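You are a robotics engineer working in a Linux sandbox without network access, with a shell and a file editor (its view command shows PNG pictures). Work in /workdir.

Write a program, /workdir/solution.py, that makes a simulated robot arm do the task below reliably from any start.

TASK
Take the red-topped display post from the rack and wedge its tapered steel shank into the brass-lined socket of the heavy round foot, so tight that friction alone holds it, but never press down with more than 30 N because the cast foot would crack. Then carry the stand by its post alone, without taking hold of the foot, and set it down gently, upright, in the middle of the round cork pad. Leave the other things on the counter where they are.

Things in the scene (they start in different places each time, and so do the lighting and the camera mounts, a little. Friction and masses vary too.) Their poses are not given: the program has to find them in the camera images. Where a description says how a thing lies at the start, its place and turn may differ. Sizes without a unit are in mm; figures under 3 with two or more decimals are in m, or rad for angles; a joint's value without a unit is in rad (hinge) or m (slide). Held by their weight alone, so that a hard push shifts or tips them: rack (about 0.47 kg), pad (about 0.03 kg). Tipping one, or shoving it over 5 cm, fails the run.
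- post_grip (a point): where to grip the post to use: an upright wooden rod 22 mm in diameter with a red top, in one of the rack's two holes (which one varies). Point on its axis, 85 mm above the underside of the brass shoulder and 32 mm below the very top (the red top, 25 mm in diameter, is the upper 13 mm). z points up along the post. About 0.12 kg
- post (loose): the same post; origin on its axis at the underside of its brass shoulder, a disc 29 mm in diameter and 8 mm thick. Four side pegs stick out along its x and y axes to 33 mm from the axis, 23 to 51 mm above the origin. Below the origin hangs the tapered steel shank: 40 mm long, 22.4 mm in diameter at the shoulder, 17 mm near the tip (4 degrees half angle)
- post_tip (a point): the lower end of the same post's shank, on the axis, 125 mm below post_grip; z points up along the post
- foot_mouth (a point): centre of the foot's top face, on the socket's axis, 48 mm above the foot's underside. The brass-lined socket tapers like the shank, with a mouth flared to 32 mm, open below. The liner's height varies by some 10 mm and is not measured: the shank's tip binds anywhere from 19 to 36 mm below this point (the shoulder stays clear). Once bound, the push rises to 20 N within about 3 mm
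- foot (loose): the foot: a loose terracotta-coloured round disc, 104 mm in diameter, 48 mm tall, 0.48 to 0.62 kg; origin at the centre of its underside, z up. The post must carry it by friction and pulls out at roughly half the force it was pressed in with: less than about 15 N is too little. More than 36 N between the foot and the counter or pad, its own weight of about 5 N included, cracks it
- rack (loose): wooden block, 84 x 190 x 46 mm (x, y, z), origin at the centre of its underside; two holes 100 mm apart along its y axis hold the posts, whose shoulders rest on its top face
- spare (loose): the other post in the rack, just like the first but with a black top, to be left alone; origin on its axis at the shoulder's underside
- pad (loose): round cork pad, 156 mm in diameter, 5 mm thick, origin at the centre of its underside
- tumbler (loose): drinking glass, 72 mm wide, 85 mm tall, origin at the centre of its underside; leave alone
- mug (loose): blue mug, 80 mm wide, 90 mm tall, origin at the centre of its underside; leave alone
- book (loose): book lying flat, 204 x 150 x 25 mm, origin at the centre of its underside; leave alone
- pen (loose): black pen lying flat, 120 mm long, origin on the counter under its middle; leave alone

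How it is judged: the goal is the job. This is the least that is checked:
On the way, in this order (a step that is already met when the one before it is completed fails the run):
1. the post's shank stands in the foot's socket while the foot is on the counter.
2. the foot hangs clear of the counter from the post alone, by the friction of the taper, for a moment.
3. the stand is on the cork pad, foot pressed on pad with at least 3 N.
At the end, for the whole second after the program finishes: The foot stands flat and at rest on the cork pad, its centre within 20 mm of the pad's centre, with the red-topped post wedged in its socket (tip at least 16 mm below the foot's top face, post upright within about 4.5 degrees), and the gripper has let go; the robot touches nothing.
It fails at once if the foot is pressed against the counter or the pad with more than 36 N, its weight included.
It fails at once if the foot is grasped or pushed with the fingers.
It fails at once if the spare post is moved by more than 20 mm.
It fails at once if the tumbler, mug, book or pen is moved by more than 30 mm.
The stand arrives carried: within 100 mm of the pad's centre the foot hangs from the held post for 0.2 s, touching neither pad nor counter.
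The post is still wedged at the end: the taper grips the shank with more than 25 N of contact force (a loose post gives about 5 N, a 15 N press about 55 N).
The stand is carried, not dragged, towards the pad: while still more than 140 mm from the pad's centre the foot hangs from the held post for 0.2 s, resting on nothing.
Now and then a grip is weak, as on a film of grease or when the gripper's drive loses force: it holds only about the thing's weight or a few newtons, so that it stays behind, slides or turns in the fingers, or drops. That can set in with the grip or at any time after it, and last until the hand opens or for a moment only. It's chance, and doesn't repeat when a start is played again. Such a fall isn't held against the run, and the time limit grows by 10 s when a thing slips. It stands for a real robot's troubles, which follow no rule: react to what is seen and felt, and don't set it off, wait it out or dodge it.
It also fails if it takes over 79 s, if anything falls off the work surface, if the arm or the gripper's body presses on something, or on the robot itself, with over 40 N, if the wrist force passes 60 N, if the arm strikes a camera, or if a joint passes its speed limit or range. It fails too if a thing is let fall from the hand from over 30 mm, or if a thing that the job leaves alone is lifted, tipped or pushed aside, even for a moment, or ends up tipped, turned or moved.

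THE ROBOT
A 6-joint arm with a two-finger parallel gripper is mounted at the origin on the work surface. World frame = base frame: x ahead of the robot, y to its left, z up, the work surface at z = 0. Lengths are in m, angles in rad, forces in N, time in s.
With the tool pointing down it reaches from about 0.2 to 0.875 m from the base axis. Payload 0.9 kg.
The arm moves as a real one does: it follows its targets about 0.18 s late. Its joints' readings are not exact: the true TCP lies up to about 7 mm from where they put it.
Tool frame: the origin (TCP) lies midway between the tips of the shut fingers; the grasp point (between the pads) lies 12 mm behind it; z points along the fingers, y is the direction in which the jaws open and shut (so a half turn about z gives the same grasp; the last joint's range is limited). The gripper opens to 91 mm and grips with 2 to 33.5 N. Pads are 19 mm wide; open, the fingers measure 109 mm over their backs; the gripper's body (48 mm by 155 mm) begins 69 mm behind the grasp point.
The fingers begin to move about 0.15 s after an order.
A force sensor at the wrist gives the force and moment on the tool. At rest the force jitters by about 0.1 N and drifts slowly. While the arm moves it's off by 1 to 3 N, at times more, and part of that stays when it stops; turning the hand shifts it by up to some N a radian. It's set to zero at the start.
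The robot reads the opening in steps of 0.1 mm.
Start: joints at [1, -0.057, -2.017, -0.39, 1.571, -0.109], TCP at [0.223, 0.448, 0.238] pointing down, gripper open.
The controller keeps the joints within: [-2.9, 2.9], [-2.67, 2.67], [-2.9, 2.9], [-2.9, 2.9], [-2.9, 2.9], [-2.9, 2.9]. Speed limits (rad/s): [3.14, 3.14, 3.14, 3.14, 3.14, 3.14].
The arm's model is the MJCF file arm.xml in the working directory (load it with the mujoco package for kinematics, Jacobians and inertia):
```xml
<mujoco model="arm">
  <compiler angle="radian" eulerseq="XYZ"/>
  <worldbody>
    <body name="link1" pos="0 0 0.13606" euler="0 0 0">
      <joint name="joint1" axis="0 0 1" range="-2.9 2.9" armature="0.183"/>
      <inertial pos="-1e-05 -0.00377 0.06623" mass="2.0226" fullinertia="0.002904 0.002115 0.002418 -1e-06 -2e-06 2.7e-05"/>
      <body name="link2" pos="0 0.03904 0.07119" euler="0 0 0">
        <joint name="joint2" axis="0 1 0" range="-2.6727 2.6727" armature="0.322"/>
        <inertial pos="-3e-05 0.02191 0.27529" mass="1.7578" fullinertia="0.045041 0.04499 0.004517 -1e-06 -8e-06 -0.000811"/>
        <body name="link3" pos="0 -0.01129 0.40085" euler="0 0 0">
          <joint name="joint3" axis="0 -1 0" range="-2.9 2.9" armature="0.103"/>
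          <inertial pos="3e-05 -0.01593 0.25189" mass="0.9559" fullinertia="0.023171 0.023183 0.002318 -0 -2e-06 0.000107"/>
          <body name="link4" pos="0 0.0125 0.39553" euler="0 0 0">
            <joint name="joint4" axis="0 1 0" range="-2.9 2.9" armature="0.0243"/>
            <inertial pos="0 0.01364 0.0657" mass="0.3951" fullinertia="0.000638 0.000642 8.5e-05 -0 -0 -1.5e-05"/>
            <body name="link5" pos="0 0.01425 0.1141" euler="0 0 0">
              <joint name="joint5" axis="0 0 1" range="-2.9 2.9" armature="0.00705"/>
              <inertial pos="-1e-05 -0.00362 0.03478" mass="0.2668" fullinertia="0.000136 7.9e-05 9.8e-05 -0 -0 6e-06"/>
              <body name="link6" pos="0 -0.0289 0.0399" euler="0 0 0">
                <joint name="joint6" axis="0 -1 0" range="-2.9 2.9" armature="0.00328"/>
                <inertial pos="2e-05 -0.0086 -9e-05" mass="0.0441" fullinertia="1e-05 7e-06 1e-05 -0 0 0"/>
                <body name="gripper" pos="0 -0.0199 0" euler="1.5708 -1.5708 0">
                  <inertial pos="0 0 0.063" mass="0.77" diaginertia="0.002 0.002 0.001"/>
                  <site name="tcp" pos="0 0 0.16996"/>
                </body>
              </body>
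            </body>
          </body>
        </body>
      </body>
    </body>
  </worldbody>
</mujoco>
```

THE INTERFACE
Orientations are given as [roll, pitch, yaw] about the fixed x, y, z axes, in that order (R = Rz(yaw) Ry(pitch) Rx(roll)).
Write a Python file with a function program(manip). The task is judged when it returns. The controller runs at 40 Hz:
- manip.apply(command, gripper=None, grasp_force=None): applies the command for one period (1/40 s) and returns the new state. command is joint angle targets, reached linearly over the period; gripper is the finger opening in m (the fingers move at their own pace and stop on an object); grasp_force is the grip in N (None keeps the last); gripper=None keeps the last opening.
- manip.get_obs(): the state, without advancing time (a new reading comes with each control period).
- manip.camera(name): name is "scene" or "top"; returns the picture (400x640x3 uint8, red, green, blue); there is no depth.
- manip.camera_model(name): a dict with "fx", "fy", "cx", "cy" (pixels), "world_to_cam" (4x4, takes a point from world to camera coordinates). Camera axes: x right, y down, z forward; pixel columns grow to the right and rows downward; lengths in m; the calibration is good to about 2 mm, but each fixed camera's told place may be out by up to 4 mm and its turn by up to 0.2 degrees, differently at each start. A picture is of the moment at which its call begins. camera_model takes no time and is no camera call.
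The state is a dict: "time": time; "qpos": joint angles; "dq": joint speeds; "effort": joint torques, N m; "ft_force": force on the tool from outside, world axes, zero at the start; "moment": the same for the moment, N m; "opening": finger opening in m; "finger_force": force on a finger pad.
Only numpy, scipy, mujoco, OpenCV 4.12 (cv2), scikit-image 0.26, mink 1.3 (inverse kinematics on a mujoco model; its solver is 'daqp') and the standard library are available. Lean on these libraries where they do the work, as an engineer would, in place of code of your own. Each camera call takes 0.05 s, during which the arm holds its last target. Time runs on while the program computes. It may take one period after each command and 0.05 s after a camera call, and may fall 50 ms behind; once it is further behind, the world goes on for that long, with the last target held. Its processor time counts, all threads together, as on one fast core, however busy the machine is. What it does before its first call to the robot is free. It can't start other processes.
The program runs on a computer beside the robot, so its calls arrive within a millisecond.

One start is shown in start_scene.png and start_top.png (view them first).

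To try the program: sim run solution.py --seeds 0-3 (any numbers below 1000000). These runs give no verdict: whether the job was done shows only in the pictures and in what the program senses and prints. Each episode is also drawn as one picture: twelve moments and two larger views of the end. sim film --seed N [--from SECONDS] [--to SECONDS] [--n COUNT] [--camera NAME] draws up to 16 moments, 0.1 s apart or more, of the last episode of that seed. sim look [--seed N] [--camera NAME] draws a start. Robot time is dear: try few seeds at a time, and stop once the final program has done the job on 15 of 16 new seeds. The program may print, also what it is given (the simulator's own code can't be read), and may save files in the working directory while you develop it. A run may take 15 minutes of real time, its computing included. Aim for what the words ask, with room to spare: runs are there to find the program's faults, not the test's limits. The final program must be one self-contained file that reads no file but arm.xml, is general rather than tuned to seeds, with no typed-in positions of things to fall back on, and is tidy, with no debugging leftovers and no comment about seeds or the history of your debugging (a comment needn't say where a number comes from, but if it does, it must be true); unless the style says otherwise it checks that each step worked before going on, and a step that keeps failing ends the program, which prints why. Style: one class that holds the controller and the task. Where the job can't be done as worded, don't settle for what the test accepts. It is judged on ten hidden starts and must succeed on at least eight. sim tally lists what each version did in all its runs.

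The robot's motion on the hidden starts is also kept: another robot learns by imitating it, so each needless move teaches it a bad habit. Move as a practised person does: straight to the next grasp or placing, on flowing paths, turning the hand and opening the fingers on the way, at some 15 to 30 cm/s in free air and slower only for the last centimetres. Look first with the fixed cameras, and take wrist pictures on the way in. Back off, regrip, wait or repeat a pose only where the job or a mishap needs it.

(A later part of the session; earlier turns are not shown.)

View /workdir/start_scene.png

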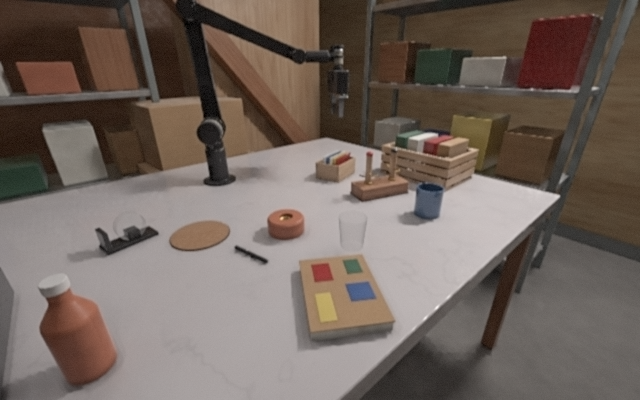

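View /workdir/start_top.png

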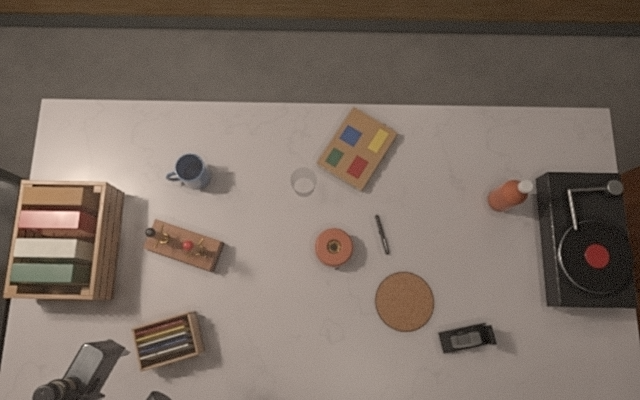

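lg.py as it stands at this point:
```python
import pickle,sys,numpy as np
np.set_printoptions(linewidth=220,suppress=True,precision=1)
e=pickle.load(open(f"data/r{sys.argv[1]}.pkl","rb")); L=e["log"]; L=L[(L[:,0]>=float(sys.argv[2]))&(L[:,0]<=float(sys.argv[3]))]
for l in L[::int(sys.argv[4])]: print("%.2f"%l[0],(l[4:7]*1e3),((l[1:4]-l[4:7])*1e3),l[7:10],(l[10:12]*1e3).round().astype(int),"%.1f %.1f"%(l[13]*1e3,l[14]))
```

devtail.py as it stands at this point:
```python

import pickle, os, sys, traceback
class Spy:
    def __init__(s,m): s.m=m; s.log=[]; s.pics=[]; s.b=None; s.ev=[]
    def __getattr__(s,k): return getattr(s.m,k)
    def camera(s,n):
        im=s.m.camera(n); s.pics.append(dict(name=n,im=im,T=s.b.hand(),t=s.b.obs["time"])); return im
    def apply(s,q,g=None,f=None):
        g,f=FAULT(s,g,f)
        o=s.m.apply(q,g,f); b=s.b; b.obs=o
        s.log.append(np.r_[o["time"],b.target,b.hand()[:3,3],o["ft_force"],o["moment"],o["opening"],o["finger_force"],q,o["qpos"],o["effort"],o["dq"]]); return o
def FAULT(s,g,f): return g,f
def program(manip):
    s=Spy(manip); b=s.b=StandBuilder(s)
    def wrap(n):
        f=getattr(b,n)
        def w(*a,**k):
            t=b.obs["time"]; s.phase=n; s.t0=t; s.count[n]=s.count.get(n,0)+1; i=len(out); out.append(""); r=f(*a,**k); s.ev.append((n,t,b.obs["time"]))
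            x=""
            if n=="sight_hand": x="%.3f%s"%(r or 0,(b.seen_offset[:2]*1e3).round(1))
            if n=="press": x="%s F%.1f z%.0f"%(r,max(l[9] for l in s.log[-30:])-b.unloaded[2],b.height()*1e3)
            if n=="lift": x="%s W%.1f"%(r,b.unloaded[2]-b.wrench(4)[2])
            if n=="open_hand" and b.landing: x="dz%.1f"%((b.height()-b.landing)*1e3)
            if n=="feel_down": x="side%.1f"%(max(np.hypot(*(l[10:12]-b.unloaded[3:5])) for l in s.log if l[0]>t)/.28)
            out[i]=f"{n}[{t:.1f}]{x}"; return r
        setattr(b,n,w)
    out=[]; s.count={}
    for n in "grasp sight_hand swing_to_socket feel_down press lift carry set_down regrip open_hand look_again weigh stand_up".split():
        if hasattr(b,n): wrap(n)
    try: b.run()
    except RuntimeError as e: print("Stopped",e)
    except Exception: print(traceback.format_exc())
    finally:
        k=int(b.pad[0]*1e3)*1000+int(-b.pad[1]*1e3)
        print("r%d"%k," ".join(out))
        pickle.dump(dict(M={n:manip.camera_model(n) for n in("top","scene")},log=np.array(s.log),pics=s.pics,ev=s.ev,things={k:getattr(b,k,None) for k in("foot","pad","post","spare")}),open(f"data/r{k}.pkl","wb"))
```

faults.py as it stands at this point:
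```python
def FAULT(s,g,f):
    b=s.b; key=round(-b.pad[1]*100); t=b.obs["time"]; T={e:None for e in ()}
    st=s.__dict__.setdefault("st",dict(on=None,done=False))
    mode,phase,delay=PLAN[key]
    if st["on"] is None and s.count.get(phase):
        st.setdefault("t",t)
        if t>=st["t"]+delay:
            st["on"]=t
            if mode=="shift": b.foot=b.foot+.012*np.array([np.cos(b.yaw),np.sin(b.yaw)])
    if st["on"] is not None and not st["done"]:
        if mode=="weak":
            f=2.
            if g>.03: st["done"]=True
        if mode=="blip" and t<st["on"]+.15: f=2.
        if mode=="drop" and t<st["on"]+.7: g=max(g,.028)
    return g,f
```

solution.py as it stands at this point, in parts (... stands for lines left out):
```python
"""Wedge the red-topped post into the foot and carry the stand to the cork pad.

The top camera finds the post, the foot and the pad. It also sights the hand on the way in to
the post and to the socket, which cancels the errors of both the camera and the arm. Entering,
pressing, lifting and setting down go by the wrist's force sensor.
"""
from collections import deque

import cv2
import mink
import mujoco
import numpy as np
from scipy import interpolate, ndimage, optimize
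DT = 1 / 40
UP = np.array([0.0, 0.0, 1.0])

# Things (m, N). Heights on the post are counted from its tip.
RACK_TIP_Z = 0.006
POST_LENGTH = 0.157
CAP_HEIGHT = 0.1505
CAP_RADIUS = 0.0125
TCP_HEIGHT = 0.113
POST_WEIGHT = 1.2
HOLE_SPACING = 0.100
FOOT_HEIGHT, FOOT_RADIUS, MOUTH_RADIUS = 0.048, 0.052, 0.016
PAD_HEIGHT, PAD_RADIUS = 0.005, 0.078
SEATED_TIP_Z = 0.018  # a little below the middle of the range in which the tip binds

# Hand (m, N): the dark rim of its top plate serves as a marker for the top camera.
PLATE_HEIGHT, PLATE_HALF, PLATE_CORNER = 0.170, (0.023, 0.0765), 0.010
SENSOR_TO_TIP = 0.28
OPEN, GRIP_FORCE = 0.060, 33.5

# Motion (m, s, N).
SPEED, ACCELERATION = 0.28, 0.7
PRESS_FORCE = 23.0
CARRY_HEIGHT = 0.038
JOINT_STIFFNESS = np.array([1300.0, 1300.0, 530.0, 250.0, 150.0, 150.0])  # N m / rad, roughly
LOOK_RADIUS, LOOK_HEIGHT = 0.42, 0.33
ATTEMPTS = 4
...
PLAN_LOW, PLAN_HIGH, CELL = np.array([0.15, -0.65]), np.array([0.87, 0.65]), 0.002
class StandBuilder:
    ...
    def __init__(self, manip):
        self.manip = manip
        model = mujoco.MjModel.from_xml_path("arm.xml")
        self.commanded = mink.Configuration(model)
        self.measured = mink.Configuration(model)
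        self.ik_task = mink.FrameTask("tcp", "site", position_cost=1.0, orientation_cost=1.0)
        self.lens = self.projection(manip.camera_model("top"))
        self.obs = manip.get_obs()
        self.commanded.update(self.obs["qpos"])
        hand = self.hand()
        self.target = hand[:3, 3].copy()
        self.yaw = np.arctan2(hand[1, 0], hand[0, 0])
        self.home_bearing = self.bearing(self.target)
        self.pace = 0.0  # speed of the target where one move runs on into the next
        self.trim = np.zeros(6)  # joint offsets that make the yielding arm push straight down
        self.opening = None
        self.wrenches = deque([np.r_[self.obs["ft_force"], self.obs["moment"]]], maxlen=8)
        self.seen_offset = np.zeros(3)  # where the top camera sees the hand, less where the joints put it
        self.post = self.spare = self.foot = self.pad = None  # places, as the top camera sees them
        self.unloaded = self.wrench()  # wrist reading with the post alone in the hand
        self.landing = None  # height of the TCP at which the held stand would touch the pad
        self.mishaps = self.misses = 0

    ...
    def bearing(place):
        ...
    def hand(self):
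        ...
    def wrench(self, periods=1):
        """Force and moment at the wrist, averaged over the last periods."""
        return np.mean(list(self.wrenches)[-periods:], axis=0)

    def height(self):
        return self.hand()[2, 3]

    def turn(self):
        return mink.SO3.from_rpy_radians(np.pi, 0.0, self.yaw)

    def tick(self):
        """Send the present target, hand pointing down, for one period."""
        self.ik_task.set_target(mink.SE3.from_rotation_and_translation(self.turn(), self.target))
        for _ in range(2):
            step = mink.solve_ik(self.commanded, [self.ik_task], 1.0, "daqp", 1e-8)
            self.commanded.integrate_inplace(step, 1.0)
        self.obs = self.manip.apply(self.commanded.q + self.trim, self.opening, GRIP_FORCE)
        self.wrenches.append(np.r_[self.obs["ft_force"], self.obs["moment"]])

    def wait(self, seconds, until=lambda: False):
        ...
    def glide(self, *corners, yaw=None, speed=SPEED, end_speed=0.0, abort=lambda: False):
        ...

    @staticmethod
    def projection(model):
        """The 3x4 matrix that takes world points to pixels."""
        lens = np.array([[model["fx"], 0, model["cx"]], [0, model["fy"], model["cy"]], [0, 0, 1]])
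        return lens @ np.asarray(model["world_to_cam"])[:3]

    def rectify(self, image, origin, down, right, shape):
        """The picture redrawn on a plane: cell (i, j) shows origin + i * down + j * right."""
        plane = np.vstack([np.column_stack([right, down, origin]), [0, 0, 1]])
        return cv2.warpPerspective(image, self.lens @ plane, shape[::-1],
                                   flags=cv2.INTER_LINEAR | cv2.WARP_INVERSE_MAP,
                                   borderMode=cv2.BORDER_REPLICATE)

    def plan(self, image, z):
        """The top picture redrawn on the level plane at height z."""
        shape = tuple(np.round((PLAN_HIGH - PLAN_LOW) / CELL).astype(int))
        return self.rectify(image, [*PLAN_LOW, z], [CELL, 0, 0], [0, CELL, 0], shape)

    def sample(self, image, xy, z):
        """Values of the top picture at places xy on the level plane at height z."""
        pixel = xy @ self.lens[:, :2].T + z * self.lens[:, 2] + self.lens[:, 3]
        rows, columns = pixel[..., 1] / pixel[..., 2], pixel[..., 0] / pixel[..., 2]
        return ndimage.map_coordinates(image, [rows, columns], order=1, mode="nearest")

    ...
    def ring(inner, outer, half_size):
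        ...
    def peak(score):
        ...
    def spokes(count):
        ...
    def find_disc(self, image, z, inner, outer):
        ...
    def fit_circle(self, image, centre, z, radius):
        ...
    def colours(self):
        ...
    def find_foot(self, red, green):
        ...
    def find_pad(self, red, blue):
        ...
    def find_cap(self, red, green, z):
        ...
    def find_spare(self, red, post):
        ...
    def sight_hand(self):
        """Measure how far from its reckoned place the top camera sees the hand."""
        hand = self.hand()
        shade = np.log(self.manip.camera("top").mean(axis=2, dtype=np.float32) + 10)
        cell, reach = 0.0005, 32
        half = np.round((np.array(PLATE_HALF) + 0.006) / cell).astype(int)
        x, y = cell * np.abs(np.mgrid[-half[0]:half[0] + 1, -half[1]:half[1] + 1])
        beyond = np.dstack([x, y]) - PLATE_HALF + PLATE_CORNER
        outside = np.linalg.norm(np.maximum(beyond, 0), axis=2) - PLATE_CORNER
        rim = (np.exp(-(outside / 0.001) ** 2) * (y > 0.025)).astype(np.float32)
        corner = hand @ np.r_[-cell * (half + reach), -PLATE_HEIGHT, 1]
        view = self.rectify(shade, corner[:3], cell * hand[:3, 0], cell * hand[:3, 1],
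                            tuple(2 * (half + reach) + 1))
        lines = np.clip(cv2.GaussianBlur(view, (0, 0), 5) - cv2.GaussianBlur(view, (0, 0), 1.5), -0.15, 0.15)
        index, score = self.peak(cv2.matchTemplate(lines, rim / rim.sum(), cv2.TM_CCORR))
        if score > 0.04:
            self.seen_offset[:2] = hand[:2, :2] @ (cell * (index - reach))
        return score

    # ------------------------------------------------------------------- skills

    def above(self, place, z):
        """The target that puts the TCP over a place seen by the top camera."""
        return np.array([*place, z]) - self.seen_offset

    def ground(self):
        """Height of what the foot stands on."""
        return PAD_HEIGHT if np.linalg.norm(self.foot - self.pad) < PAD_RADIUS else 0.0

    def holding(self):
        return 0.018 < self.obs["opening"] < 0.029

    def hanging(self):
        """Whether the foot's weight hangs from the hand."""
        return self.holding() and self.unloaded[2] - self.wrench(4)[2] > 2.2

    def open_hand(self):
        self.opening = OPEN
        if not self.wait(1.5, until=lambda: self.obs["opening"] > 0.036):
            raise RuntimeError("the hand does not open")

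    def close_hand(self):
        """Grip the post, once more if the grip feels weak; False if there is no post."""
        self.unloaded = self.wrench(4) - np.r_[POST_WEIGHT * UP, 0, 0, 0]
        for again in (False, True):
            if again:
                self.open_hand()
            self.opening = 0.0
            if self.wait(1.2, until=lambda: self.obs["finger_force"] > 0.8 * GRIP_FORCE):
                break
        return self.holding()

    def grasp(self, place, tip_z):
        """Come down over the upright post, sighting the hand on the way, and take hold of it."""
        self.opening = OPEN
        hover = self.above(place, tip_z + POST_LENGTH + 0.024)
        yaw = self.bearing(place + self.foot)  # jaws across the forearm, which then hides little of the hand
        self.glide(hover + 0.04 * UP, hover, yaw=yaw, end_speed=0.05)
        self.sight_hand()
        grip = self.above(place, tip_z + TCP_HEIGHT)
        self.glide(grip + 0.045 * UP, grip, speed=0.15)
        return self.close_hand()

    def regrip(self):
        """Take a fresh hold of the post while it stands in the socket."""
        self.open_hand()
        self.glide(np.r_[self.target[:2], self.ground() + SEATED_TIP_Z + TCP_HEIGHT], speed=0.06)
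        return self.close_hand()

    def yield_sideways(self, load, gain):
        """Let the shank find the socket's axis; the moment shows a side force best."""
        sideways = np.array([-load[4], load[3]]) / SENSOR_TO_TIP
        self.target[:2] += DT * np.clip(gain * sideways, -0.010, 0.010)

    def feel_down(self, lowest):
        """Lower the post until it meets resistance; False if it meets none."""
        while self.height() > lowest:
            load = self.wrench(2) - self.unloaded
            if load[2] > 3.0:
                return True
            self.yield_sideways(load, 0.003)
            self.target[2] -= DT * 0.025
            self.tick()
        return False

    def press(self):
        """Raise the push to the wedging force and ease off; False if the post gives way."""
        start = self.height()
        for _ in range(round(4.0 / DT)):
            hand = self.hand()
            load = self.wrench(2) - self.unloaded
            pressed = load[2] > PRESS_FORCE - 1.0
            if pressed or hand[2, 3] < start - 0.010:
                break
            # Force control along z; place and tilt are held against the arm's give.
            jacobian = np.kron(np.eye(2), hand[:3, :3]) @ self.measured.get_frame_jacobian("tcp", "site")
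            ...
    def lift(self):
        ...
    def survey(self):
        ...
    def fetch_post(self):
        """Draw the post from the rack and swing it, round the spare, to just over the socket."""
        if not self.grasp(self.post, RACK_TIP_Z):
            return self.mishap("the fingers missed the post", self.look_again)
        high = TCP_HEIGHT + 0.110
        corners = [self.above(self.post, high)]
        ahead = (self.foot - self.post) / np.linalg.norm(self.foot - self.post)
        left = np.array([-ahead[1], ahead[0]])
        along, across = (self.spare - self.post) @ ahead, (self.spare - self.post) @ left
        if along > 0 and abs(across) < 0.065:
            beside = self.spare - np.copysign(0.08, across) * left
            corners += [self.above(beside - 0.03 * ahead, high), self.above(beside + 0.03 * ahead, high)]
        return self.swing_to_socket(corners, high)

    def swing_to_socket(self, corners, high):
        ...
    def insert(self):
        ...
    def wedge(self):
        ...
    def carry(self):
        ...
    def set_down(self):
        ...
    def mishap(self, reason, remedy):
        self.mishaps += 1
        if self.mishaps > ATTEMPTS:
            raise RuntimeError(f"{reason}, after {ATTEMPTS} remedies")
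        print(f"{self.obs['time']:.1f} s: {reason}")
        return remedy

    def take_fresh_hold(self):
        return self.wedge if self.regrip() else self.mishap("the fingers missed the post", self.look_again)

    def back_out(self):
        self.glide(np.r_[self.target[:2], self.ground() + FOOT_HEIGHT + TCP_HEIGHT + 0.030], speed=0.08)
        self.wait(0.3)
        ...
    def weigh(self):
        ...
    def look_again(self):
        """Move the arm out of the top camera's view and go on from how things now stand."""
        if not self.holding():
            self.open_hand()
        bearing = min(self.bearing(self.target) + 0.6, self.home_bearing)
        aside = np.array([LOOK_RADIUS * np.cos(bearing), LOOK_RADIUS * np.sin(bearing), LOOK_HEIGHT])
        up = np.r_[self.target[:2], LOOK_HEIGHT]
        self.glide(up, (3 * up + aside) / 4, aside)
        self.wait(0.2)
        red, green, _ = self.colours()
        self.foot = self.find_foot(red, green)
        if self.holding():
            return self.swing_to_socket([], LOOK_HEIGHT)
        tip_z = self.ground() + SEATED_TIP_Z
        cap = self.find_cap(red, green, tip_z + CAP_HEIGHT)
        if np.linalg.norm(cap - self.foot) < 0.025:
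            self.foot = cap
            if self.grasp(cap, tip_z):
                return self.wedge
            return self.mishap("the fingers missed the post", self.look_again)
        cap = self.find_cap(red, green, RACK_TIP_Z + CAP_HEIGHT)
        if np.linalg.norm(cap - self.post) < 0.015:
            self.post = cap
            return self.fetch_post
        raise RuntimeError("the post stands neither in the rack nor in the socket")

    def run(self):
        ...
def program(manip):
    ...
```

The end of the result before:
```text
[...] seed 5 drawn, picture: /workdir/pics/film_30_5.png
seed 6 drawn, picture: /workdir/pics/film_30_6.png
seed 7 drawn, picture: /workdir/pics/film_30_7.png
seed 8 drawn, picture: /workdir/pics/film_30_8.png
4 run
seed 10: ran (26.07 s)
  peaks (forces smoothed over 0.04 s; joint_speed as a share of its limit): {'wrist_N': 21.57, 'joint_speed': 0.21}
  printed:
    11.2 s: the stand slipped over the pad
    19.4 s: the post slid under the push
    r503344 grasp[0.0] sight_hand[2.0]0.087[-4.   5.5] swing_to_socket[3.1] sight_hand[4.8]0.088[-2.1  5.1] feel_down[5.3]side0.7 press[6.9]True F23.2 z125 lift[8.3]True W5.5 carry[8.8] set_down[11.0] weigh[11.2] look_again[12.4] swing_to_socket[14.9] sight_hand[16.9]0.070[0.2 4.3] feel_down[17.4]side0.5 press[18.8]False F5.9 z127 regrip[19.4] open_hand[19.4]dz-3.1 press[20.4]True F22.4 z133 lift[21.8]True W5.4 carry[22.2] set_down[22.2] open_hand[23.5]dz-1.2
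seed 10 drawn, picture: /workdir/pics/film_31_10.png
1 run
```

```bash
cd /workdir; python3 lg.py 472449 3 10.6 3; python3 lg.py 472449 14.6 17 3; sim film --seed 5 --from 14.4 --to 17.4 --n 12; sim tally
```

View /workdir/pics/film_30_5.png

```text
3.00 [585.9 193.1 120. ] [-0.2 -0.2 -1. ] [ 3.5 -0.7 -0. ] [ -33 -217] 43.8 0.0
3.08 [585.9 193.  119.7] [-0.2 -0.1 -0.7] [ 3.3 -0.4 -0.1] [ -46 -205] 32.8 0.0
3.15 [585.9 193.  119.5] [-0.2 -0.1 -0.5] [ 3.3 -0.5  0.2] [ -34 -210] 22.8 33.6
3.23 [585.9 192.9 119.5] [-0.3 -0.   1.4] [ 3.3 -0.7  0.4] [ -50 -196] 22.6 33.5
3.30 [585.9 192.9 119.5] [-0.2 -0.1  7.1] [ 3.5 -0.7  1.3] [ -39 -219] 22.6 33.5
3.38 [584.4 192.6 119.7] [ 1.5 -0.2 16.4] [ 3.2 -0.5 -1.8] [ -38 -198] 22.6 33.5
3.45 [583.4 192.4 123.6] [ 2.9 -1.3 25.7] [ 2.8 -0.8 -2.3] [ -33 -247] 22.6 33.5
3.52 [584.  192.3 133. ] [ 3.4 -4.4 33. ] [ 3.1 -0.4 -2.1] [ -33 -191] 22.6 33.5
3.60 [584.8 192.  145.7] [  4.8 -10.3  38.4] [ 2.8  0.  -1.9] [ -25 -211] 22.6 33.5
3.67 [586.  190.1 161. ] [  6.5 -16.8  37.5] [ 3.1  0.6 -1.8] [  -2 -186] 22.6 33.5
3.75 [588.5 184.8 176.8] [  7.6 -21.7  32.4] [ 3.2 -0.9 -1. ] [ -28 -160] 22.6 33.5
3.83 [591.5 177.2 190.9] [  8.9 -26.6  26. ] [ 3.  -0.6 -1.3] [ -16 -179] 22.6 33.5
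3.90 [595.1 167.6 202.3] [ 10.7 -32.1  19.3] [ 3.3  0.3 -1.6] [  -2 -195] 22.6 33.5
3.98 [599.4 155.4 210.8] [ 12.8 -38.3  12.2] [ 3.6 -0.2 -0.6] [   8 -178] 22.6 33.5
4.05 [604.7 140.5 216.4] [ 14.2 -42.9   5.7] [ 3.8 -0.5  0. ] [   6 -192] 22.6 33.5
4.12 [610.6 123.5 220. ] [ 14.8 -44.5  -0.9] [ 2.6 -0.3 -0.9] [ -34 -192] 22.6 33.5
4.20 [617.2 105.4 220.9] [ 13.4 -41.1  -7.1] [ 3.1 -0.7 -0.3] [ -40 -202] 22.6 33.5
4.28 [622.9  86.8 218.6] [ 11.2 -32.6 -11.7] [ 2.7 -0.2 -0.7] [ -42 -181] 22.6 33.5
4.35 [628.   70.3 214.1] [  8.3 -22.2 -15.5] [ 3.8 -0.8 -0.2] [ -74 -204] 22.6 33.5
4.42 [632.1  59.5 208.2] [  5.1 -14.  -18. ] [ 3.8 -1.1 -0.9] [ -86 -195] 22.6 33.5
4.50 [635.4  52.4 201.7] [  1.9  -7.2 -16.7] [ 3.4 -0.8 -0.9] [ -91 -222] 22.6 33.5
4.62 [636.8  47.2 190.6] [ 0.6 -2.2 -8.9] [ 3.8 -0.5 -1.5] [ -42 -199] 22.6 33.5
4.70 [637.2  46.2 186.6] [ 0.1 -1.3 -8.3] [ 3.4 -0.7 -1.1] [ -44 -201] 22.6 33.5
4.78 [637.4  45.8 183.1] [-0.1 -1.  -8.1] [ 2.9 -0.7 -1.1] [ -41 -214] 22.6 33.5
4.85 [637.4  45.6 179.6] [-0.1 -0.8 -8. ] [ 2.8 -0.2 -1.3] [ -37 -195] 22.6 33.5
4.92 [637.4  45.4 176.2] [-0.1 -0.7 -7.9] [ 2.9 -0.3 -1.5] [ -42 -182] 22.6 33.5
5.00 [637.4  45.2 172.7] [-0.1 -0.5 -7.8] [ 2.9 -0.3 -1.1] [ -24 -186] 22.6 33.5
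5.08 [637.3  45.  169.3] [-0.1 -0.4 -6.9] [ 3.2  0.2 -1.2] [ -26 -200] 22.6 33.5
5.15 [637.3  44.9 166.1] [ 0.  -0.3 -5.6] [ 3.6 -0.3 -0.8] [ -24 -197] 22.6 33.5
5.22 [637.3  44.8 163.5] [ 0.  -0.2 -4.9] [ 3.2 -0.6 -0.8] [ -31 -183] 22.6 33.5
5.30 [637.3  44.8 161.3] [-0.  -0.1 -4.6] [ 3.5 -0.7 -1.5] [ -35 -204] 22.6 33.5
5.38 [637.3  44.7 159.3] [-0.  -0.1 -4.4] [ 3.3 -0.5 -1.3] [ -44 -215] 22.6 33.5
5.45 [637.3  44.7 157.4] [-0.  -0.  -4.4] [ 3.5 -0.6 -1.7] [ -51 -236] 22.6 33.5
5.53 [637.3  44.7 155.5] [-0.  -0.  -4.3] [ 3.4 -0.8 -1.3] [ -52 -199] 22.6 33.5
5.60 [637.4  44.8 153.6] [-0.  -0.2 -4.4] [ 3.8 -1.  -1.3] [ -68 -231] 22.6 33.5
5.67 [637.4  45.8 151.8] [-0.1 -1.2 -4.4] [ 3.4 -1.  -1.5] [ -60 -235] 22.6 33.5
5.75 [637.5  45.8 149.9] [-0.  -1.2 -4.4] [ 3.7 -0.5 -0.9] [ -39 -252] 22.6 33.5
5.83 [637.4  45.8 148. ] [ 0.  -1.3 -4.4] [ 3.3 -0.9 -0.6] [ -46 -235] 22.6 33.5
5.90 [637.4  45.8 146.1] [ 0.1 -1.3 -4.3] [ 3.4 -0.6 -0.8] [ -29 -246] 22.6 33.5
5.97 [637.5  45.8 144.2] [ 0.1 -1.3 -4.3] [ 3.6 -0.4 -0.9] [ -15 -256] 22.6 33.5
6.05 [637.5  45.8 142.3] [ 0.1 -1.3 -4.3] [ 3.9 -0.5 -1.1] [  -9 -263] 22.6 33.5
6.12 [637.5  45.7 140.4] [ 0.1 -1.1 -4.3] [ 3.5 -0.3 -1.2] [  -8 -246] 22.6 33.5
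6.20 [637.6  45.5 138.5] [ 0.1 -0.9 -4.3] [ 3.1 -0.5 -1. ] [  50 -222] 22.6 33.5
6.28 [637.6  45.4 136.7] [ 0.1 -0.7 -4.3] [ 3.2  0.1 -1.2] [  96 -221] 22.6 33.5
6.35 [637.8  45.3 135. ] [-0.1 -0.6 -4.5] [ 3.4 -0.1 -0.4] [ 138 -204] 22.6 33.5
6.42 [638.1  45.3 133.6] [-0.4 -0.4 -4.9] [3.2 0.4 0.4] [ 186 -181] 22.6 33.5
6.50 [638.5  45.3 132.2] [-0.8 -0.2 -5.5] [3.6 0.4 1.7] [ 215 -179] 22.6 33.5
6.58 [638.9  45.3 131. ] [-1.2 -0.1 -5. ] [3.3 0.3 3.2] [ 229 -157] 22.6 33.5
6.65 [639.2  45.3 130. ] [-1.5 -0.  -4.2] [3.5 0.2 5.4] [ 227 -169] 22.6 33.5
6.72 [639.4  45.2 129.6] [-1.7  0.1 -4. ] [ 3.3 -0.   7.8] [ 248 -153] 22.6 33.5
6.80 [639.4  45.2 129.4] [-1.7  0.2 -4. ] [3.3 0.  9.3] [ 255 -169] 22.6 33.5
6.88 [639.3  45.2 129.2] [-1.6  0.3 -4. ] [ 3.5  0.2 10.9] [ 251 -167] 22.6 33.5
6.95 [639.1  45.1 129.1] [-1.4  0.4 -4.1] [ 3.5  0.4 11.9] [ 263 -181] 22.6 33.5
7.03 [639.1  45.1 128.9] [-1.4  0.5 -4.1] [ 3.6  0.2 13.5] [ 270 -198] 22.6 33.5
7.10 [638.8  45.1 128.8] [-1.1  0.6 -4.2] [ 3.8  0.2 15.2] [ 259 -248] 22.6 33.5
7.17 [638.6  45.1 128.7] [-0.9  0.7 -4.2] [ 3.8  0.1 16.1] [ 256 -267] 22.6 33.5
7.25 [638.7  45.1 128.7] [-0.9  0.7 -4.4] [ 3.8 -0.1 16.3] [ 227 -248] 22.6 33.5
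7.33 [638.5  45.2 128.5] [-0.8  0.8 -4.3] [ 3.9 -0.  18. ] [ 202 -277] 22.6 33.5
7.40 [638.4  45.2 128.4] [-0.6  0.8 -4.4] [ 4.1 -0.3 19.2] [ 176 -302] 22.6 33.5
7.47 [638.3  45.3 128.3] [-0.5  0.8 -4.4] [ 4.2 -0.2 20. ] [ 153 -324] 22.6 33.5
7.55 [638.2  45.3 128.2] [-0.3  0.8 -4.4] [ 4.2 -0.3 20.8] [ 139 -336] 22.6 33.5
7.62 [638.   45.4 128.2] [-0.1  0.7  0. ] [ 4.7 -0.5 20.9] [ 108 -399] 22.6 33.5
7.70 [637.5  45.3 128.3] [ 0.3  0.7 -0. ] [ 5.3 -0.6 15. ] [  91 -503] 22.6 33.5
7.78 [637.3  45.3 128.3] [0.6 0.7 1.2] [ 4.8 -0.6 11.1] [  78 -503] 22.6 33.5
7.85 [637.3  45.3 128.5] [0.5 0.7 4.8] [ 5.7 -0.6  5.7] [  69 -584] 22.6 33.5
7.92 [636.9  45.2 128.5] [0.9 0.9 8.5] [ 5.3 -0.7  1.5] [  53 -520] 22.6 33.5
8.00 [635.4  44.9 128.6] [ 2.4  1.1 12.1] [ 4.7 -0.4 -2.7] [  68 -403] 22.6 33.5
8.07 [633.5  44.8 128.8] [ 4.4  1.3 15.6] [ 3.6 -0.4 -6.6] [  49 -262] 22.6 33.5
8.15 [632.6  44.7 130.9] [ 5.2  1.4 17.4] [ 3.1 -0.7 -8. ] [ -12 -211] 22.6 33.5
8.22 [633.8  44.6 136.2] [ 4.   1.4 16. ] [ 3.2 -0.6 -7.6] [ -54 -137] 22.6 33.5
8.30 [635.2  44.5 142.4] [ 2.  -0.2 16. ] [ 3.2 -0.3 -6.9] [ -42 -169] 22.6 33.5
8.38 [636.   44.3 148.8] [-0.4 -4.9 14.5] [ 3.8 -1.1 -7.7] [ -68 -285] 22.6 33.5
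8.45 [636.1  44.2 155.3] [ -3.5 -13.8  10.6] [ 4.1  0.4 -7. ] [ -56 -380] 22.6 33.5
8.53 [635.3  40.8 160.9] [ -6.9 -23.5   5.4] [ 3.4  1.5 -7.5] [ 359 -258] 22.6 33.5
8.60 [633.9  31.9 165.4] [-10.6 -30.1   0.9] [ 3.8  1.2 -5.4] [ 118 -266] 22.6 33.5
8.68 [630.   19.2 166.8] [-11.9 -32.9  -0.6] [ 4.2 -0.  -6.8] [   7 -281] 22.6 33.5
8.75 [624.7   4.9 166.4] [-11.7 -34.1  -0.2] [ 4.  -0.4 -6.9] [  28 -205] 22.6 33.5
8.82 [619.5 -10.3 166.1] [-11.6 -34.5   0.1] [ 3.5  0.1 -6.7] [ -10 -184] 22.6 33.5
8.90 [614.5 -25.9 166.2] [-11.7 -34.5   0. ] [ 3.4 -0.5 -6.8] [ -40 -166] 22.6 33.5
8.97 [609.4 -41.6 166.3] [-11.7 -34.3  -0.1] [ 3.2 -0.9 -6.8] [ -30 -196] 22.6 33.5
9.05 [604.4 -57.3 166.4] [-11.8 -34.2  -0.2] [ 3.2 -0.6 -6.5] [ -21 -237] 22.6 33.5
9.12 [599.3 -72.9 166.6] [-11.9 -34.1  -0.3] [ 3.   0.4 -6.4] [  25 -246] 22.6 33.5
9.20 [594.2 -88.4 166.6] [-11.9 -34.2  -0.3] [ 3.2 -0.8 -6.9] [ -26 -237] 22.6 33.5
9.28 [ 590.2 -104.3  168.4] [-13.  -33.8  -2.2] [ 3.2 -1.  -2.3] [ -27 -184] 24.0 2.0
9.35 [ 586.5 -120.6  171.1] [-11.  -22.8  -4.9] [ 3.9 -0.3  1. ] [  -4 -184] 23.7 3.0
9.43 [ 581.7 -135.5  171.6] [-6.2 -7.8 -5.3] [ 2.6 -1.9 -1.3] [-239 -207] 23.8 2.3
9.50 [ 578.8 -141.1  170.3] [-3.3 -2.2 -4. ] [ 3.  -1.4 -1.3] [ -92 -178] 23.8 2.3
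9.57 [ 577.1 -143.3  168.9] [-1.6 -0.1 -2.7] [ 2.9 -0.9 -1.3] [ -61 -174] 23.8 2.3
9.65 [ 576.4 -143.7  168.2] [-0.9  0.4 -2. ] [ 3.5 -0.6 -0.8] [ -21 -208] 23.8 2.3
9.72 [ 576.1 -143.6  167.8] [-0.6  0.3 -1.4] [ 3.6 -0.4 -1.1] [ -18 -209] 23.8 2.3
9.80 [ 576.  -143.3  167.6] [-0.5  0.   1.8] [ 3.4 -0.4 -1.1] [ -15 -203] 23.8 2.3
9.88 [ 575.6 -143.3  167.6] [-0.1 -0.   5.6] [ 3.3 -0.4 -1.3] [ -28 -200] 23.8 2.3
9.95 [ 574.7 -142.8  168.3] [ 0.8 -0.5  8.6] [ 3.2 -0.5 -1.7] [ -38 -216] 23.8 2.3
10.03 [ 574.8 -142.3  171.2] [ 0.7 -1.1  9.4] [ 3.1 -0.6 -1.2] [ -41 -219] 23.8 2.3
10.10 [ 575.2 -142.3  175.1] [ 0.3 -1.1  9.2] [ 3.2 -0.4 -1.1] [ -45 -208] 23.8 2.3
10.18 [ 575.4 -142.7  179.1] [ 0.2 -0.6  7.1] [ 3.1 -0.6 -0.9] [ -51 -204] 23.8 2.3
10.25 [ 575.6 -143.   182.6] [-0.1 -0.4  3.6] [ 3.2 -0.9 -1.2] [ -45 -210] 23.8 2.3
10.32 [ 575.7 -143.   184.6] [-0.1 -0.3  1.6] [ 3.5 -0.5 -0.9] [ -53 -212] 23.8 2.3
10.40 [ 575.5 -143.2  185.4] [-0.  -0.1  0.8] [ 3.2 -0.6 -1.1] [ -53 -205] 23.8 2.3
10.47 [ 575.4 -143.4  185.8] [0.1 0.1 0.5] [ 3.3 -0.4 -1.2] [ -28 -206] 23.8 2.3
10.55 [ 575.3 -143.4  185.9] [0.2 0.1 2.3] [ 3.3 -0.3 -1.3] [ -25 -206] 23.8 2.3
14.60 [ 563.1 -110.9  219. ] [  3.9  -2.9 -28.7] [ 3.7 -1.4 -1.6] [ -61 -238] 23.8 2.3
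14.68 [ 564.9 -114.1  206. ] [  2.2   0.2 -21. ] [ 3.5 -1.  -1.4] [ -77 -217] 23.8 2.3
14.80 [ 566.1 -115.9  192.1] [  0.6   2.  -10.4] [ 3.1 -1.  -1.6] [ -37 -184] 23.8 2.3
14.88 [ 566.6 -115.7  187.6] [-0.3  1.9 -9.3] [ 3.3 -0.5 -1. ] [ -20 -190] 23.8 2.3
14.95 [ 566.7 -115.2  183.8] [-0.7  1.4 -8.9] [ 3.2 -0.7 -1. ] [ -20 -173] 23.8 2.3
15.03 [ 566.6 -114.5  180.2] [-0.8  0.8 -8.5] [ 3.3 -0.2 -0.9] [ -28 -189] 23.8 2.3
15.10 [ 566.3 -114.2  176.5] [-0.7  0.5 -8.2] [ 3.1 -0.2 -1.4] [ -50 -193] 23.8 2.3
15.18 [ 566.  -114.3  173. ] [-0.5  0.6 -8. ] [ 3.  -0.5 -1. ] [ -33 -193] 23.8 2.3
15.25 [ 565.7 -114.4  169.5] [-0.2  0.7 -7.1] [ 2.7 -0.5 -0.8] [ -23 -183] 23.8 2.3
15.32 [ 565.5 -114.3  166.2] [-0.   0.6 -5.7] [ 3.4 -0.6 -1.6] [ -46 -208] 23.8 2.3
15.40 [ 565.4 -114.2  163.6] [ 0.1  0.5 -4.9] [ 3.3 -0.8 -1.5] [ -46 -205] 23.8 2.3
15.47 [ 566.6 -114.   162.9] [-1.1  0.4 -6.1] [ 3.  -0.5  2.6] [ -36 -210] 23.8 2.0
15.55 [ 567.6 -113.6  162.2] [-2.  -0.1 -5.6] [ 3.5 -0.7  3.9] [ -63 -254] 23.7 2.0
15.62 [ 567.1 -113.2  160.3] [-1.5 -0.5 -3.9] [ 3.4 -0.7  3.7] [ -34 -235] 23.7 2.0
15.70 [ 565.8 -112.7  157.9] [-0.2 -1.  -1.7] [ 3.4 -1.   3.3] [ -64 -225] 23.7 2.0
15.78 [ 564.7 -112.2  155.8] [ 0.9 -1.5  0.2] [ 3.7 -0.7  3.6] [ -40 -237] 23.7 2.0
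15.85 [ 563.5 -111.6  153.8] [ 2.1 -2.   2. ] [ 3.7 -0.7  3.6] [ -29 -225] 23.7 2.0
15.93 [ 562.4 -111.5  151.9] [ 3.2 -2.2  0.6] [ 3.  -0.6  3.8] [ -39 -213] 23.7 2.0
16.00 [ 561.5 -111.8  149.7] [ 4.1 -1.9  2.7] [ 3.3 -1.   3.6] [ -55 -206] 23.7 2.0
16.07 [ 561.7 -112.2  148.7] [ 3.9 -1.5  3.8] [ 3.4 -0.7  3.4] [ -47 -218] 23.7 2.0
16.15 [ 562.3 -112.7  148.8] [ 3.3 -1.   3.7] [ 3.1 -1.   2.2] [ -42 -146] 22.8 33.5
16.23 [ 562.6 -112.9  148.9] [ 3.  -0.8  3.6] [ 3.2 -0.8  0.2] [ -31 -142] 22.6 33.5
16.30 [ 563.1 -112.9  149.1] [ 2.6 -0.8  3.4] [ 3.4 -0.7  0.1] [ -43 -195] 25.9 0.0
16.38 [ 563.3 -113.1  149.3] [ 2.3 -0.6  3.2] [ 3.3 -0.7 -0.2] [ -47 -205] 35.2 0.0
16.45 [ 563.9 -113.3  149.9] [ 1.8 -0.3  1.8] [ 3.6 -0.7  0. ] [ -44 -208] 46.0 0.0
16.52 [ 564.4 -113.6  150.4] [ 1.2 -0.1 -2.7] [ 3.4 -0.8  0.2] [ -50 -210] 56.1 0.0
16.60 [ 565.3 -113.9  150.1] [ 0.3  0.2 -6.9] [ 3.5 -0.3 -0.1] [ -27 -204] 59.2 0.0
16.68 [ 566.4 -114.1  148.6] [-0.8  0.4 -9.8] [ 3.3 -0.5  0.4] [ -20 -201] 59.8 0.0
16.75 [ 566.4 -114.1  144.9] [ -0.8   0.4 -10.5] [ 2.9 -0.9  0.7] [ -49 -164] 60.0 0.0
16.82 [ 566.2 -114.   140.4] [-0.6  0.3 -9.2] [ 2.6 -0.9  0.3] [ -40 -152] 60.0 0.0
16.90 [ 565.8 -113.9  136.1] [-0.2  0.2 -5.1] [ 3.3 -0.6 -0.1] [ -30 -181] 60.0 0.0
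16.98 [ 565.6 -113.8  133.4] [-0.   0.1 -2.4] [ 3.4 -0.5  0.1] [ -28 -194] 60.0 0.0
picture: /workdir/pics/part_1_5.png
version 1, grab.py: 1 runs, on seeds 0; peak wrist force 0 N, highest fall 0 mm, largest shift of a thing to be left alone 0 mm
version 2, grab.py: 11 runs, on seeds 1-11; peak wrist force 0 N, highest fall 0 mm, largest shift of a thing to be left alone 0 mm
version 3, e1.py: 1 runs, on seeds 0; peak wrist force 6 N, highest fall 2 mm, largest shift of a thing to be left alone 2 mm
version 4, dev.py: 2 runs, on seeds 0-1; peak wrist force 3 N, highest fall 0 mm, largest shift of a thing to be left alone 0 mm
version 5, dev.py: 2 runs, on seeds 0-1; peak wrist force 21 N, highest fall 0 mm, largest shift of a thing to be left alone 0 mm
version 6, dev.py: 2 runs, on seeds 2-3; peak wrist force 21 N, highest fall 0 mm, largest shift of a thing to be left alone 0 mm
version 7, dev.py: 1 runs, on seeds 4; peak wrist force 22 N, highest fall 16 mm, largest shift of a thing to be left alone 0 mm
version 8, dev.py: 6 runs, on seeds 5-10; peak wrist force 22 N, highest fall 0 mm, largest shift of a thing to be left alone 0 mm
version 9, dev.py: 5 runs, on seeds 5-8,10; peak wrist force 22 N, highest fall 16 mm, largest shift of a thing to be left alone 24 mm
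The program as it stands hasn't run.
```

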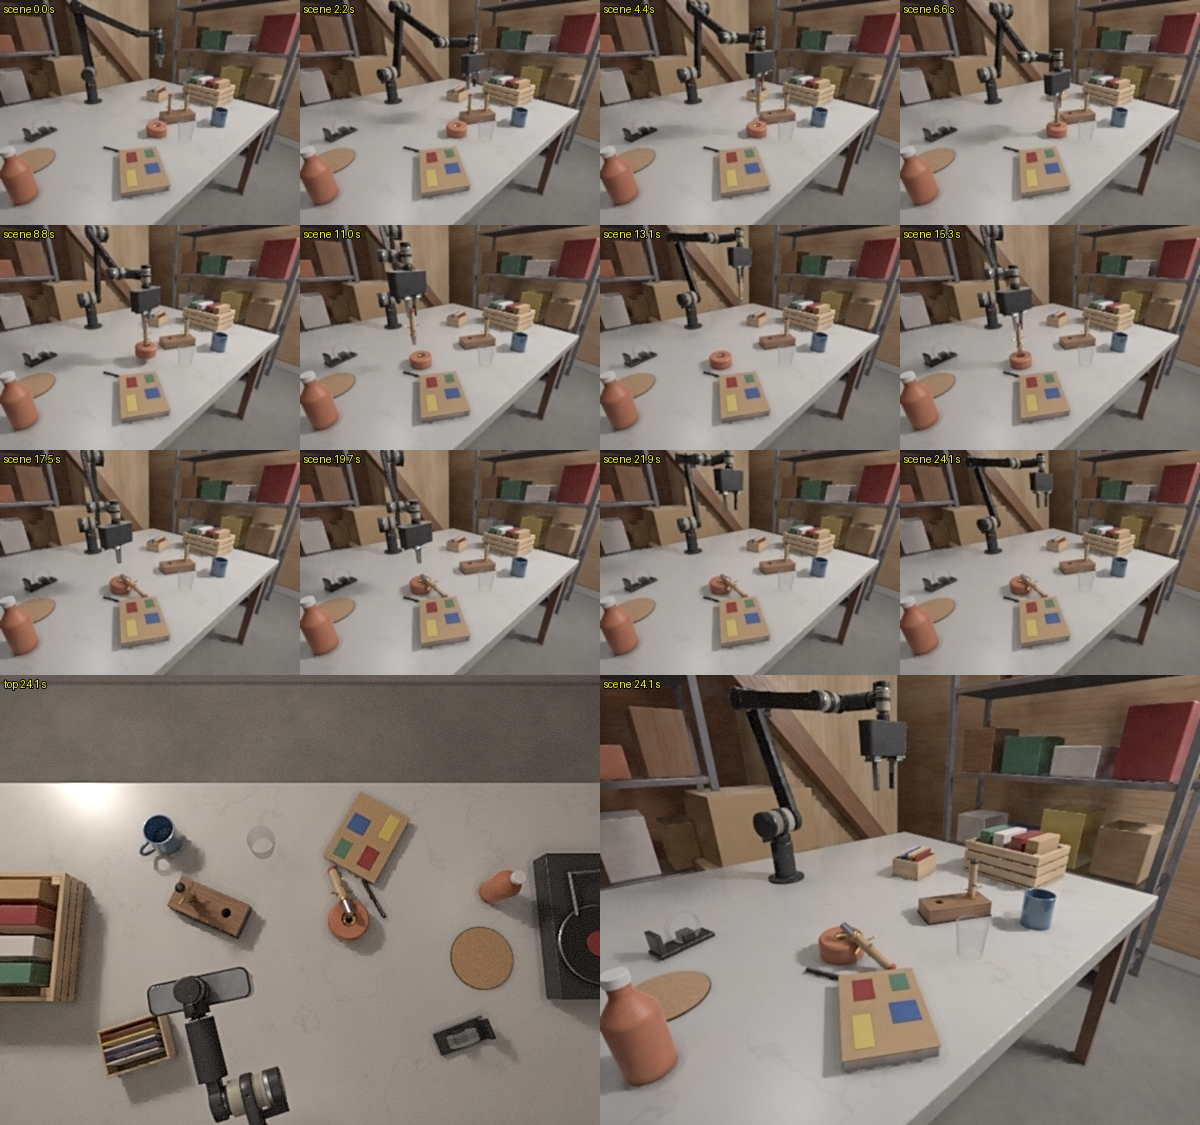

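```bash
cd /workdir; python3 - <<'E'
s=open("solution.py").read()
def rep(a,b):
    global s
    assert s.count(a)==1,a
    s=s.replace(a,b)
def between(a,b,new):
    global s
    i=s.index(a); j=s.index(b,i); s=s[:i]+new+s[j:]
rep("pressing, lifting and setting down go by the wrist's force sensor.\n","pressing, lifting and setting down go by the wrist's force sensor. After a slip the scene camera\nshows how the post hangs in the fingers.\n")
rep("OPEN, GRIP_FORCE = 0.060, 33.5","OPEN, FIRM_GRIP, LIGHT_GRIP = 0.060, 33.5, 2.0")
rep("CAP_RADIUS = 0.0125\n","CAP_RADIUS, ROD_RADIUS = 0.0125, 0.011\n")
rep('''self.lens = self.projection(manip.camera_model("top"))''','''self.lens = {name: self.projection(manip.camera_model(name)) for name in ("top", "scene")}''')
rep("        self.opening = None\n","        self.opening, self.grip = None, FIRM_GRIP\n")
rep("self.opening, GRIP_FORCE)","self.opening, self.grip)")
rep("self.mishaps = self.misses = 0","self.mishaps = 0")
rep("def rectify(self, image, origin","def rectify(self, image, camera, origin")
rep("self.lens @ plane","self.lens[camera] @ plane")
rep('self.rectify(image, [*','self.rectify(image, "top", [*')
rep('''        pixel = xy @ self.lens[:, :2].T + z * self.lens[:, 2] + self.lens[:, 3]''','''        lens = self.lens["top"]
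        pixel = xy @ lens[:, :2].T + z * lens[:, 2] + lens[:, 3]''')
rep('self.rectify(shade, corner','self.rectify(shade, "top", corner')
rep('''(index - reach))
        return score
''','''(index - reach))
        return score

    def scene_picture(self):
        """Logarithm of a new scene picture's red, green and blue."""
        return np.log(self.manip.camera("scene").astype(np.float32) + 10)

    def find_bar(self, image, start, along, across, length, radius):
        """In the scene picture, the offset and contrast of a bright bar that runs beside a line."""
        cell, reach = 0.001, 20
        half = round(radius / cell)
        view = self.rectify(image, "scene", start - cell * (half + reach) * across, cell * along,
                            cell * across, (round(length / cell), 2 * (half + reach) + 1))
        slope = ndimage.gaussian_filter1d(view.mean(axis=0), 1.5, order=1, mode="nearest")
        contrast = slope[:-2 * half] - slope[2 * half:]
        return cell * (contrast.argmax() - reach), contrast.max()

    def sight_tip(self, backdrop):
        """How far along the pads the held post's tip hangs from the socket's axis."""
        across = self.along_pads()
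        change = np.linalg.norm(self.scene_picture() - backdrop, axis=2).clip(0, 0.6)
        socket, _ = self.find_bar(backdrop[..., 0] - backdrop[..., 1], np.r_[self.foot, self.ground() + 0.010],
                                  UP, across, 0.030, FOOT_RADIUS)
        tcp = np.r_[self.foot, self.height()]
        fits = []
        for lean in np.radians(np.arange(-25, 25.1, 0.5)):
            along, normal = np.sin(lean) * across - np.cos(lean) * UP, np.cos(lean) * across + np.sin(lean) * UP
            offset, contrast = self.find_bar(change, tcp + 0.008 * along, along, normal, 0.090, ROD_RADIUS)
            fits.append((contrast, (TCP_HEIGHT * along + offset * normal) @ across))
        return (max(fits)[1] - socket) * across
''')
rep('''    def turn(self):''','''    def along_pads(self):
        return np.array([np.cos(self.yaw), np.sin(self.yaw), 0.0])

    def turn(self):''')
between("    def close_hand","    def grasp",'''    def close_hand(self):
        """Grip the post, once more if the grip feels weak; False if there is no post."""
        def firm_or_empty():
            return self.obs["finger_force"] > 0.8 * FIRM_GRIP or self.obs["opening"] < 0.015

        self.unloaded = self.wrench(4) - np.r_[POST_WEIGHT * UP, 0, 0, 0]
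        self.opening = 0.0
        if not self.wait(1.0, until=firm_or_empty):
            self.open_hand()
            self.opening = 0.0
            self.wait(1.0, until=firm_or_empty)
        return self.holding()

''')
between("    def regrip","    def yield_sideways","")
between("    def feel_down","    def press",'''    def enter(self, mouth):
        """Lower the shank by feel, from over the target that puts its tip in the mouth; True if it went in."""
        start = self.wrench(8)
        clear = self.glide(mouth + 0.014 * UP, mouth + 0.004 * UP, speed=0.045, end_speed=0.025,
                           abort=lambda: self.wrench(2)[2] - start[2] > 3.0)
        self.unloaded = self.wrench(8) if clear else start
        free = self.height()  # the last height at which nothing bore the post
        for _ in range(round(3.2 / DT)):
            load = self.wrench(2) - self.unloaded
            if load[2] < 0.9:
                free = self.height()
            inside = free < mouth[2] - 0.005
            if (inside and load[2] > 3.0) or self.height() < max(free - 0.010, mouth[2] - 0.045):
                break
            self.yield_sideways(load, 0.003)
            self.target[2] -= DT * 0.025 * (1.0 if inside else np.clip(1 - load[2] / 4.0, -1.0, 1.0))
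            self.tick()
        self.pace = 0.0
        return inside

''')
rep('''    def ground(self):
        """Height of what the foot stands on."""
        return PAD_HEIGHT if np.linalg.norm(self.foot - self.pad) < PAD_RADIUS else 0.0
''','''    def ground(self):
        """Height of what the foot stands on."""
        return PAD_HEIGHT if np.linalg.norm(self.foot - self.pad) < PAD_RADIUS else 0.0

    def over_socket(self, gap=0.0):
        """The target that puts the held post's tip the gap above the socket's mouth."""
        return self.above(self.foot, self.ground() + FOOT_HEIGHT + TCP_HEIGHT + gap)
''')
between("        return self.swing_to_socket(corners, high)","    def carry",'''        if not self.glide(*corners, self.above(self.foot, high), self.over_socket(0.024), end_speed=0.045,
                          abort=lambda: not self.holding()):
            return self.mishap("the post slipped from the fingers", self.look_again)
        return self.insert

    def insert(self):
        self.sight_hand()
        if self.enter(self.over_socket()):
            return self.wedge
        return self.mishap("the shank missed the socket", self.look_again)

    def wedge(self):
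        """Press the taper tight and prove it by lifting the foot."""
        if not self.press():
            return self.mishap("the post slid under the push", self.regrip)
        if not self.lift():
            return self.mishap("the foot did not lift", self.regrip)
        return self.carry

''')
between("    def take_fresh_hold","    def weigh",'''    def regrip(self):
        """Take a fresh hold of the post while it stands in the socket."""
        self.open_hand()
        self.glide(np.r_[self.target[:2], self.ground() + SEATED_TIP_Z + TCP_HEIGHT], speed=0.06)
        return self.wedge if self.close_hand() else self.mishap("the fingers missed the post", self.look_again)

    def reinsert(self):
        """Put a post that may hang askew into the socket, and right it there."""
        backdrop = self.scene_picture()
        self.glide(self.above(self.foot, LOOK_HEIGHT), self.over_socket(0.060), yaw=self.bearing(self.foot))
        self.sight_hand()
        lens = self.lens["scene"]
        eye = -np.linalg.solve(lens[:, :3], lens[:, 3])
        self.glide(self.over_socket(0.030), yaw=self.bearing(eye[:2] - self.foot) + np.pi / 2, speed=0.03)
        self.wait(0.4)
        askew = self.sight_tip(backdrop)
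        self.glide(self.over_socket(0.024) - askew, speed=0.08)
        self.wait(0.2)
        if not self.holding() or not self.enter(self.over_socket() - askew):
            return self.mishap("the shank missed the socket", self.look_again)
        self.grip = LIGHT_GRIP  # lets the post swivel between the pads
        self.wait(0.2)
        self.glide(np.r_[(self.target + askew)[:2], self.height() - 0.003], speed=0.03)
        self.wait(0.3)
        self.grip = FIRM_GRIP
        return self.regrip

''')
rep("return self.swing_to_socket([], LOOK_HEIGHT)","return self.reinsert")
open("solution.py","w").write(s)
s=open("devtail.py").read()
s=s.replace('swing_to_socket feel_down','enter sight_tip reinsert').replace('if n=="feel_down": x="side%.1f"%(','if n=="sight_tip": x="%.1f"%(r@b.along_pads()*1e3)\n            if n=="enter": x=str(r)+" z%.0f"%(b.height()*1e3)+" side%.1f"%(')
open("devtail.py","w").write(s)
E
sed -i 's/b.foot=b.foot+.012/b.foot=b.foot+.014/' faults.py
cat solution.py devtail.py faults.py > dev.py; echo 'PLAN={45:("weak","carry",1.0),31:("blip","carry",1.1),17:("shift","enter",-1),30:("weak","carry",.5),34:("weak","set_down",.1)}' >> dev.py; sim run dev.py --seeds 5-8
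```

```text
seed 5: ran (37.75 s)
  peaks (forces smoothed over 0.04 s; joint_speed as a share of its limit): {'wrist_N': 21.85, 'joint_speed': 0.4}
  printed:
    9.4 s: the foot's weight went from the hand
    20.5 s: the shank missed the socket
    r472449 grasp[0.0] sight_hand[2.0]0.108[-0.8  3.4] sight_hand[4.5]0.100[-0.8  3.9] enter[4.5]True z132 side0.8 press[6.6]True F22.5 z128 lift[7.8]True W6.7 carry[8.3] weigh[9.4] look_again[10.6] reinsert[13.0] sight_hand[14.8]0.103[0.7 3.9] sight_tip[16.3]-4.0 enter[16.8]False z157 side0.6 look_again[20.5] reinsert[23.0] sight_hand[24.9]0.105[0.6 4. ] sight_tip[26.4]-2.0 enter[26.8]True z156 side0.3 regrip[28.6] open_hand[28.6]dz12.7 press[29.7]True F23.1 z129 lift[31.5]True W6.6 carry[31.9] set_down[33.9] open_hand[35.1]dz-1.6
seed 6: ran (61.55 s)
  peaks (forces smoothed over 0.04 s; joint_speed as a share of its limit): {'wrist_N': 21.2, 'joint_speed': 0.54}
  printed:
    9.5 s: the foot's weight went from the hand
    22.3 s: the foot's weight went from the hand
    34.5 s: the foot's weight went from the hand
    47.2 s: the foot's weight went from the hand
    Stopped the foot's weight went from the hand, after 4 remedies
    r574306 grasp[0.0] sight_hand[1.8]0.092[-1.5  3.3] sight_hand[4.3]0.090[0.2 3. ] enter[4.3]True z129 side0.2 press[6.5]True F22.7 z126 lift[7.9]True W6.1 carry[8.3] weigh[9.5] look_again[10.7] reinsert[13.2] sight_hand[15.1]0.094[2.  3.5] sight_tip[16.6]-2.0 enter[17.0]True z142 side0.7 regrip[19.5] open_hand[19.5]dz3.0 press[20.2]True F22.2 z131 lift[21.9]True W2.8 carry[22.2] weigh[22.3] look_again[23.4] reinsert[25.9] sight_hand[27.8]0.092[1.8 3.6] sight_tip[29.3]-0.9 enter[29.8]True z157 side1.2 regrip[31.6] open_hand[31.6]dz17.9 press[32.7]True F22.4 z134 lift[34.0]True W3.3 carry[34.5] weigh[34.5] look_again[35.7] reinsert[38.1] sight_hand[40.0]0.090[1.8 3.6] sight_tip[41.5]-0.9 enter[42.0]True z138 side1.5 regrip[44.4] open_hand[44.4]dz-4.2 press[45.2]True F22.0 z126 lift[46.8]True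 W3.7 carry[47.1] weigh[47.2] look_again[48.4] reinsert[50.9] sight_hand[52.7]0.093[1.8 3.6] sight_tip[54.2]-0.9 enter[54.7]True z130 side1.8 regrip[57.4] open_hand[57.4]dz-9.6 press[58.4]True F22.3 z128 lift[59.8]True W2.9 
seed 7: ran (14.17 s)
  peaks (forces smoothed over 0.04 s; joint_speed as a share of its limit): {'wrist_N': 21.06, 'joint_speed': 0.2}
  printed:
    r532165 grasp[0.0] sight_hand[1.5]0.080[-5.2  2.7] sight_hand[4.8]0.098[-3.   2.3] enter[4.8]True z135 side1.1 press[6.8]True F22.6 z132 lift[8.3]True W5.9 carry[8.7] set_down[10.4] open_hand[11.6]dz-1.3
seed 8: ran (36.33 s)
  peaks (forces smoothed over 0.04 s; joint_speed as a share of its limit): {'wrist_N': 21.07, 'joint_speed': 0.35}
  printed:
    8.9 s: the foot's weight went from the hand
    19.4 s: the shank missed the socket
    r481296 grasp[0.0] sight_hand[1.6]0.099[-3.5  3.9] sight_hand[4.6]0.102[-0.8  1.8] enter[4.6]True z133 side0.2 press[6.7]True F22.6 z130 lift[7.9]True W6.0 carry[8.3] weigh[8.9] look_again[10.1] reinsert[12.3] sight_hand[13.8]0.107[-0.5  1. ] sight_tip[15.3]-4.0 enter[15.8]False z156 side0.6 look_again[19.4] reinsert[21.7] sight_hand[23.4]0.104[-0.5  1.5] sight_tip[24.9]-2.0 enter[25.3]True z133 side0.3 regrip[27.9] open_hand[27.9]dz-10.5 press[28.9]True F22.4 z128 lift[30.4]True W6.5 carry[30.9] set_down[32.5] open_hand[33.7]dz-1.2
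seed 5 drawn, picture: /workdir/pics/film_35_5.png
seed 6 drawn, picture: /workdir/pics/film_35_6.png
seed 7 drawn, picture: /workdir/pics/film_35_7.png
seed 8 drawn, picture: /workdir/pics/film_35_8.png
4 run
```

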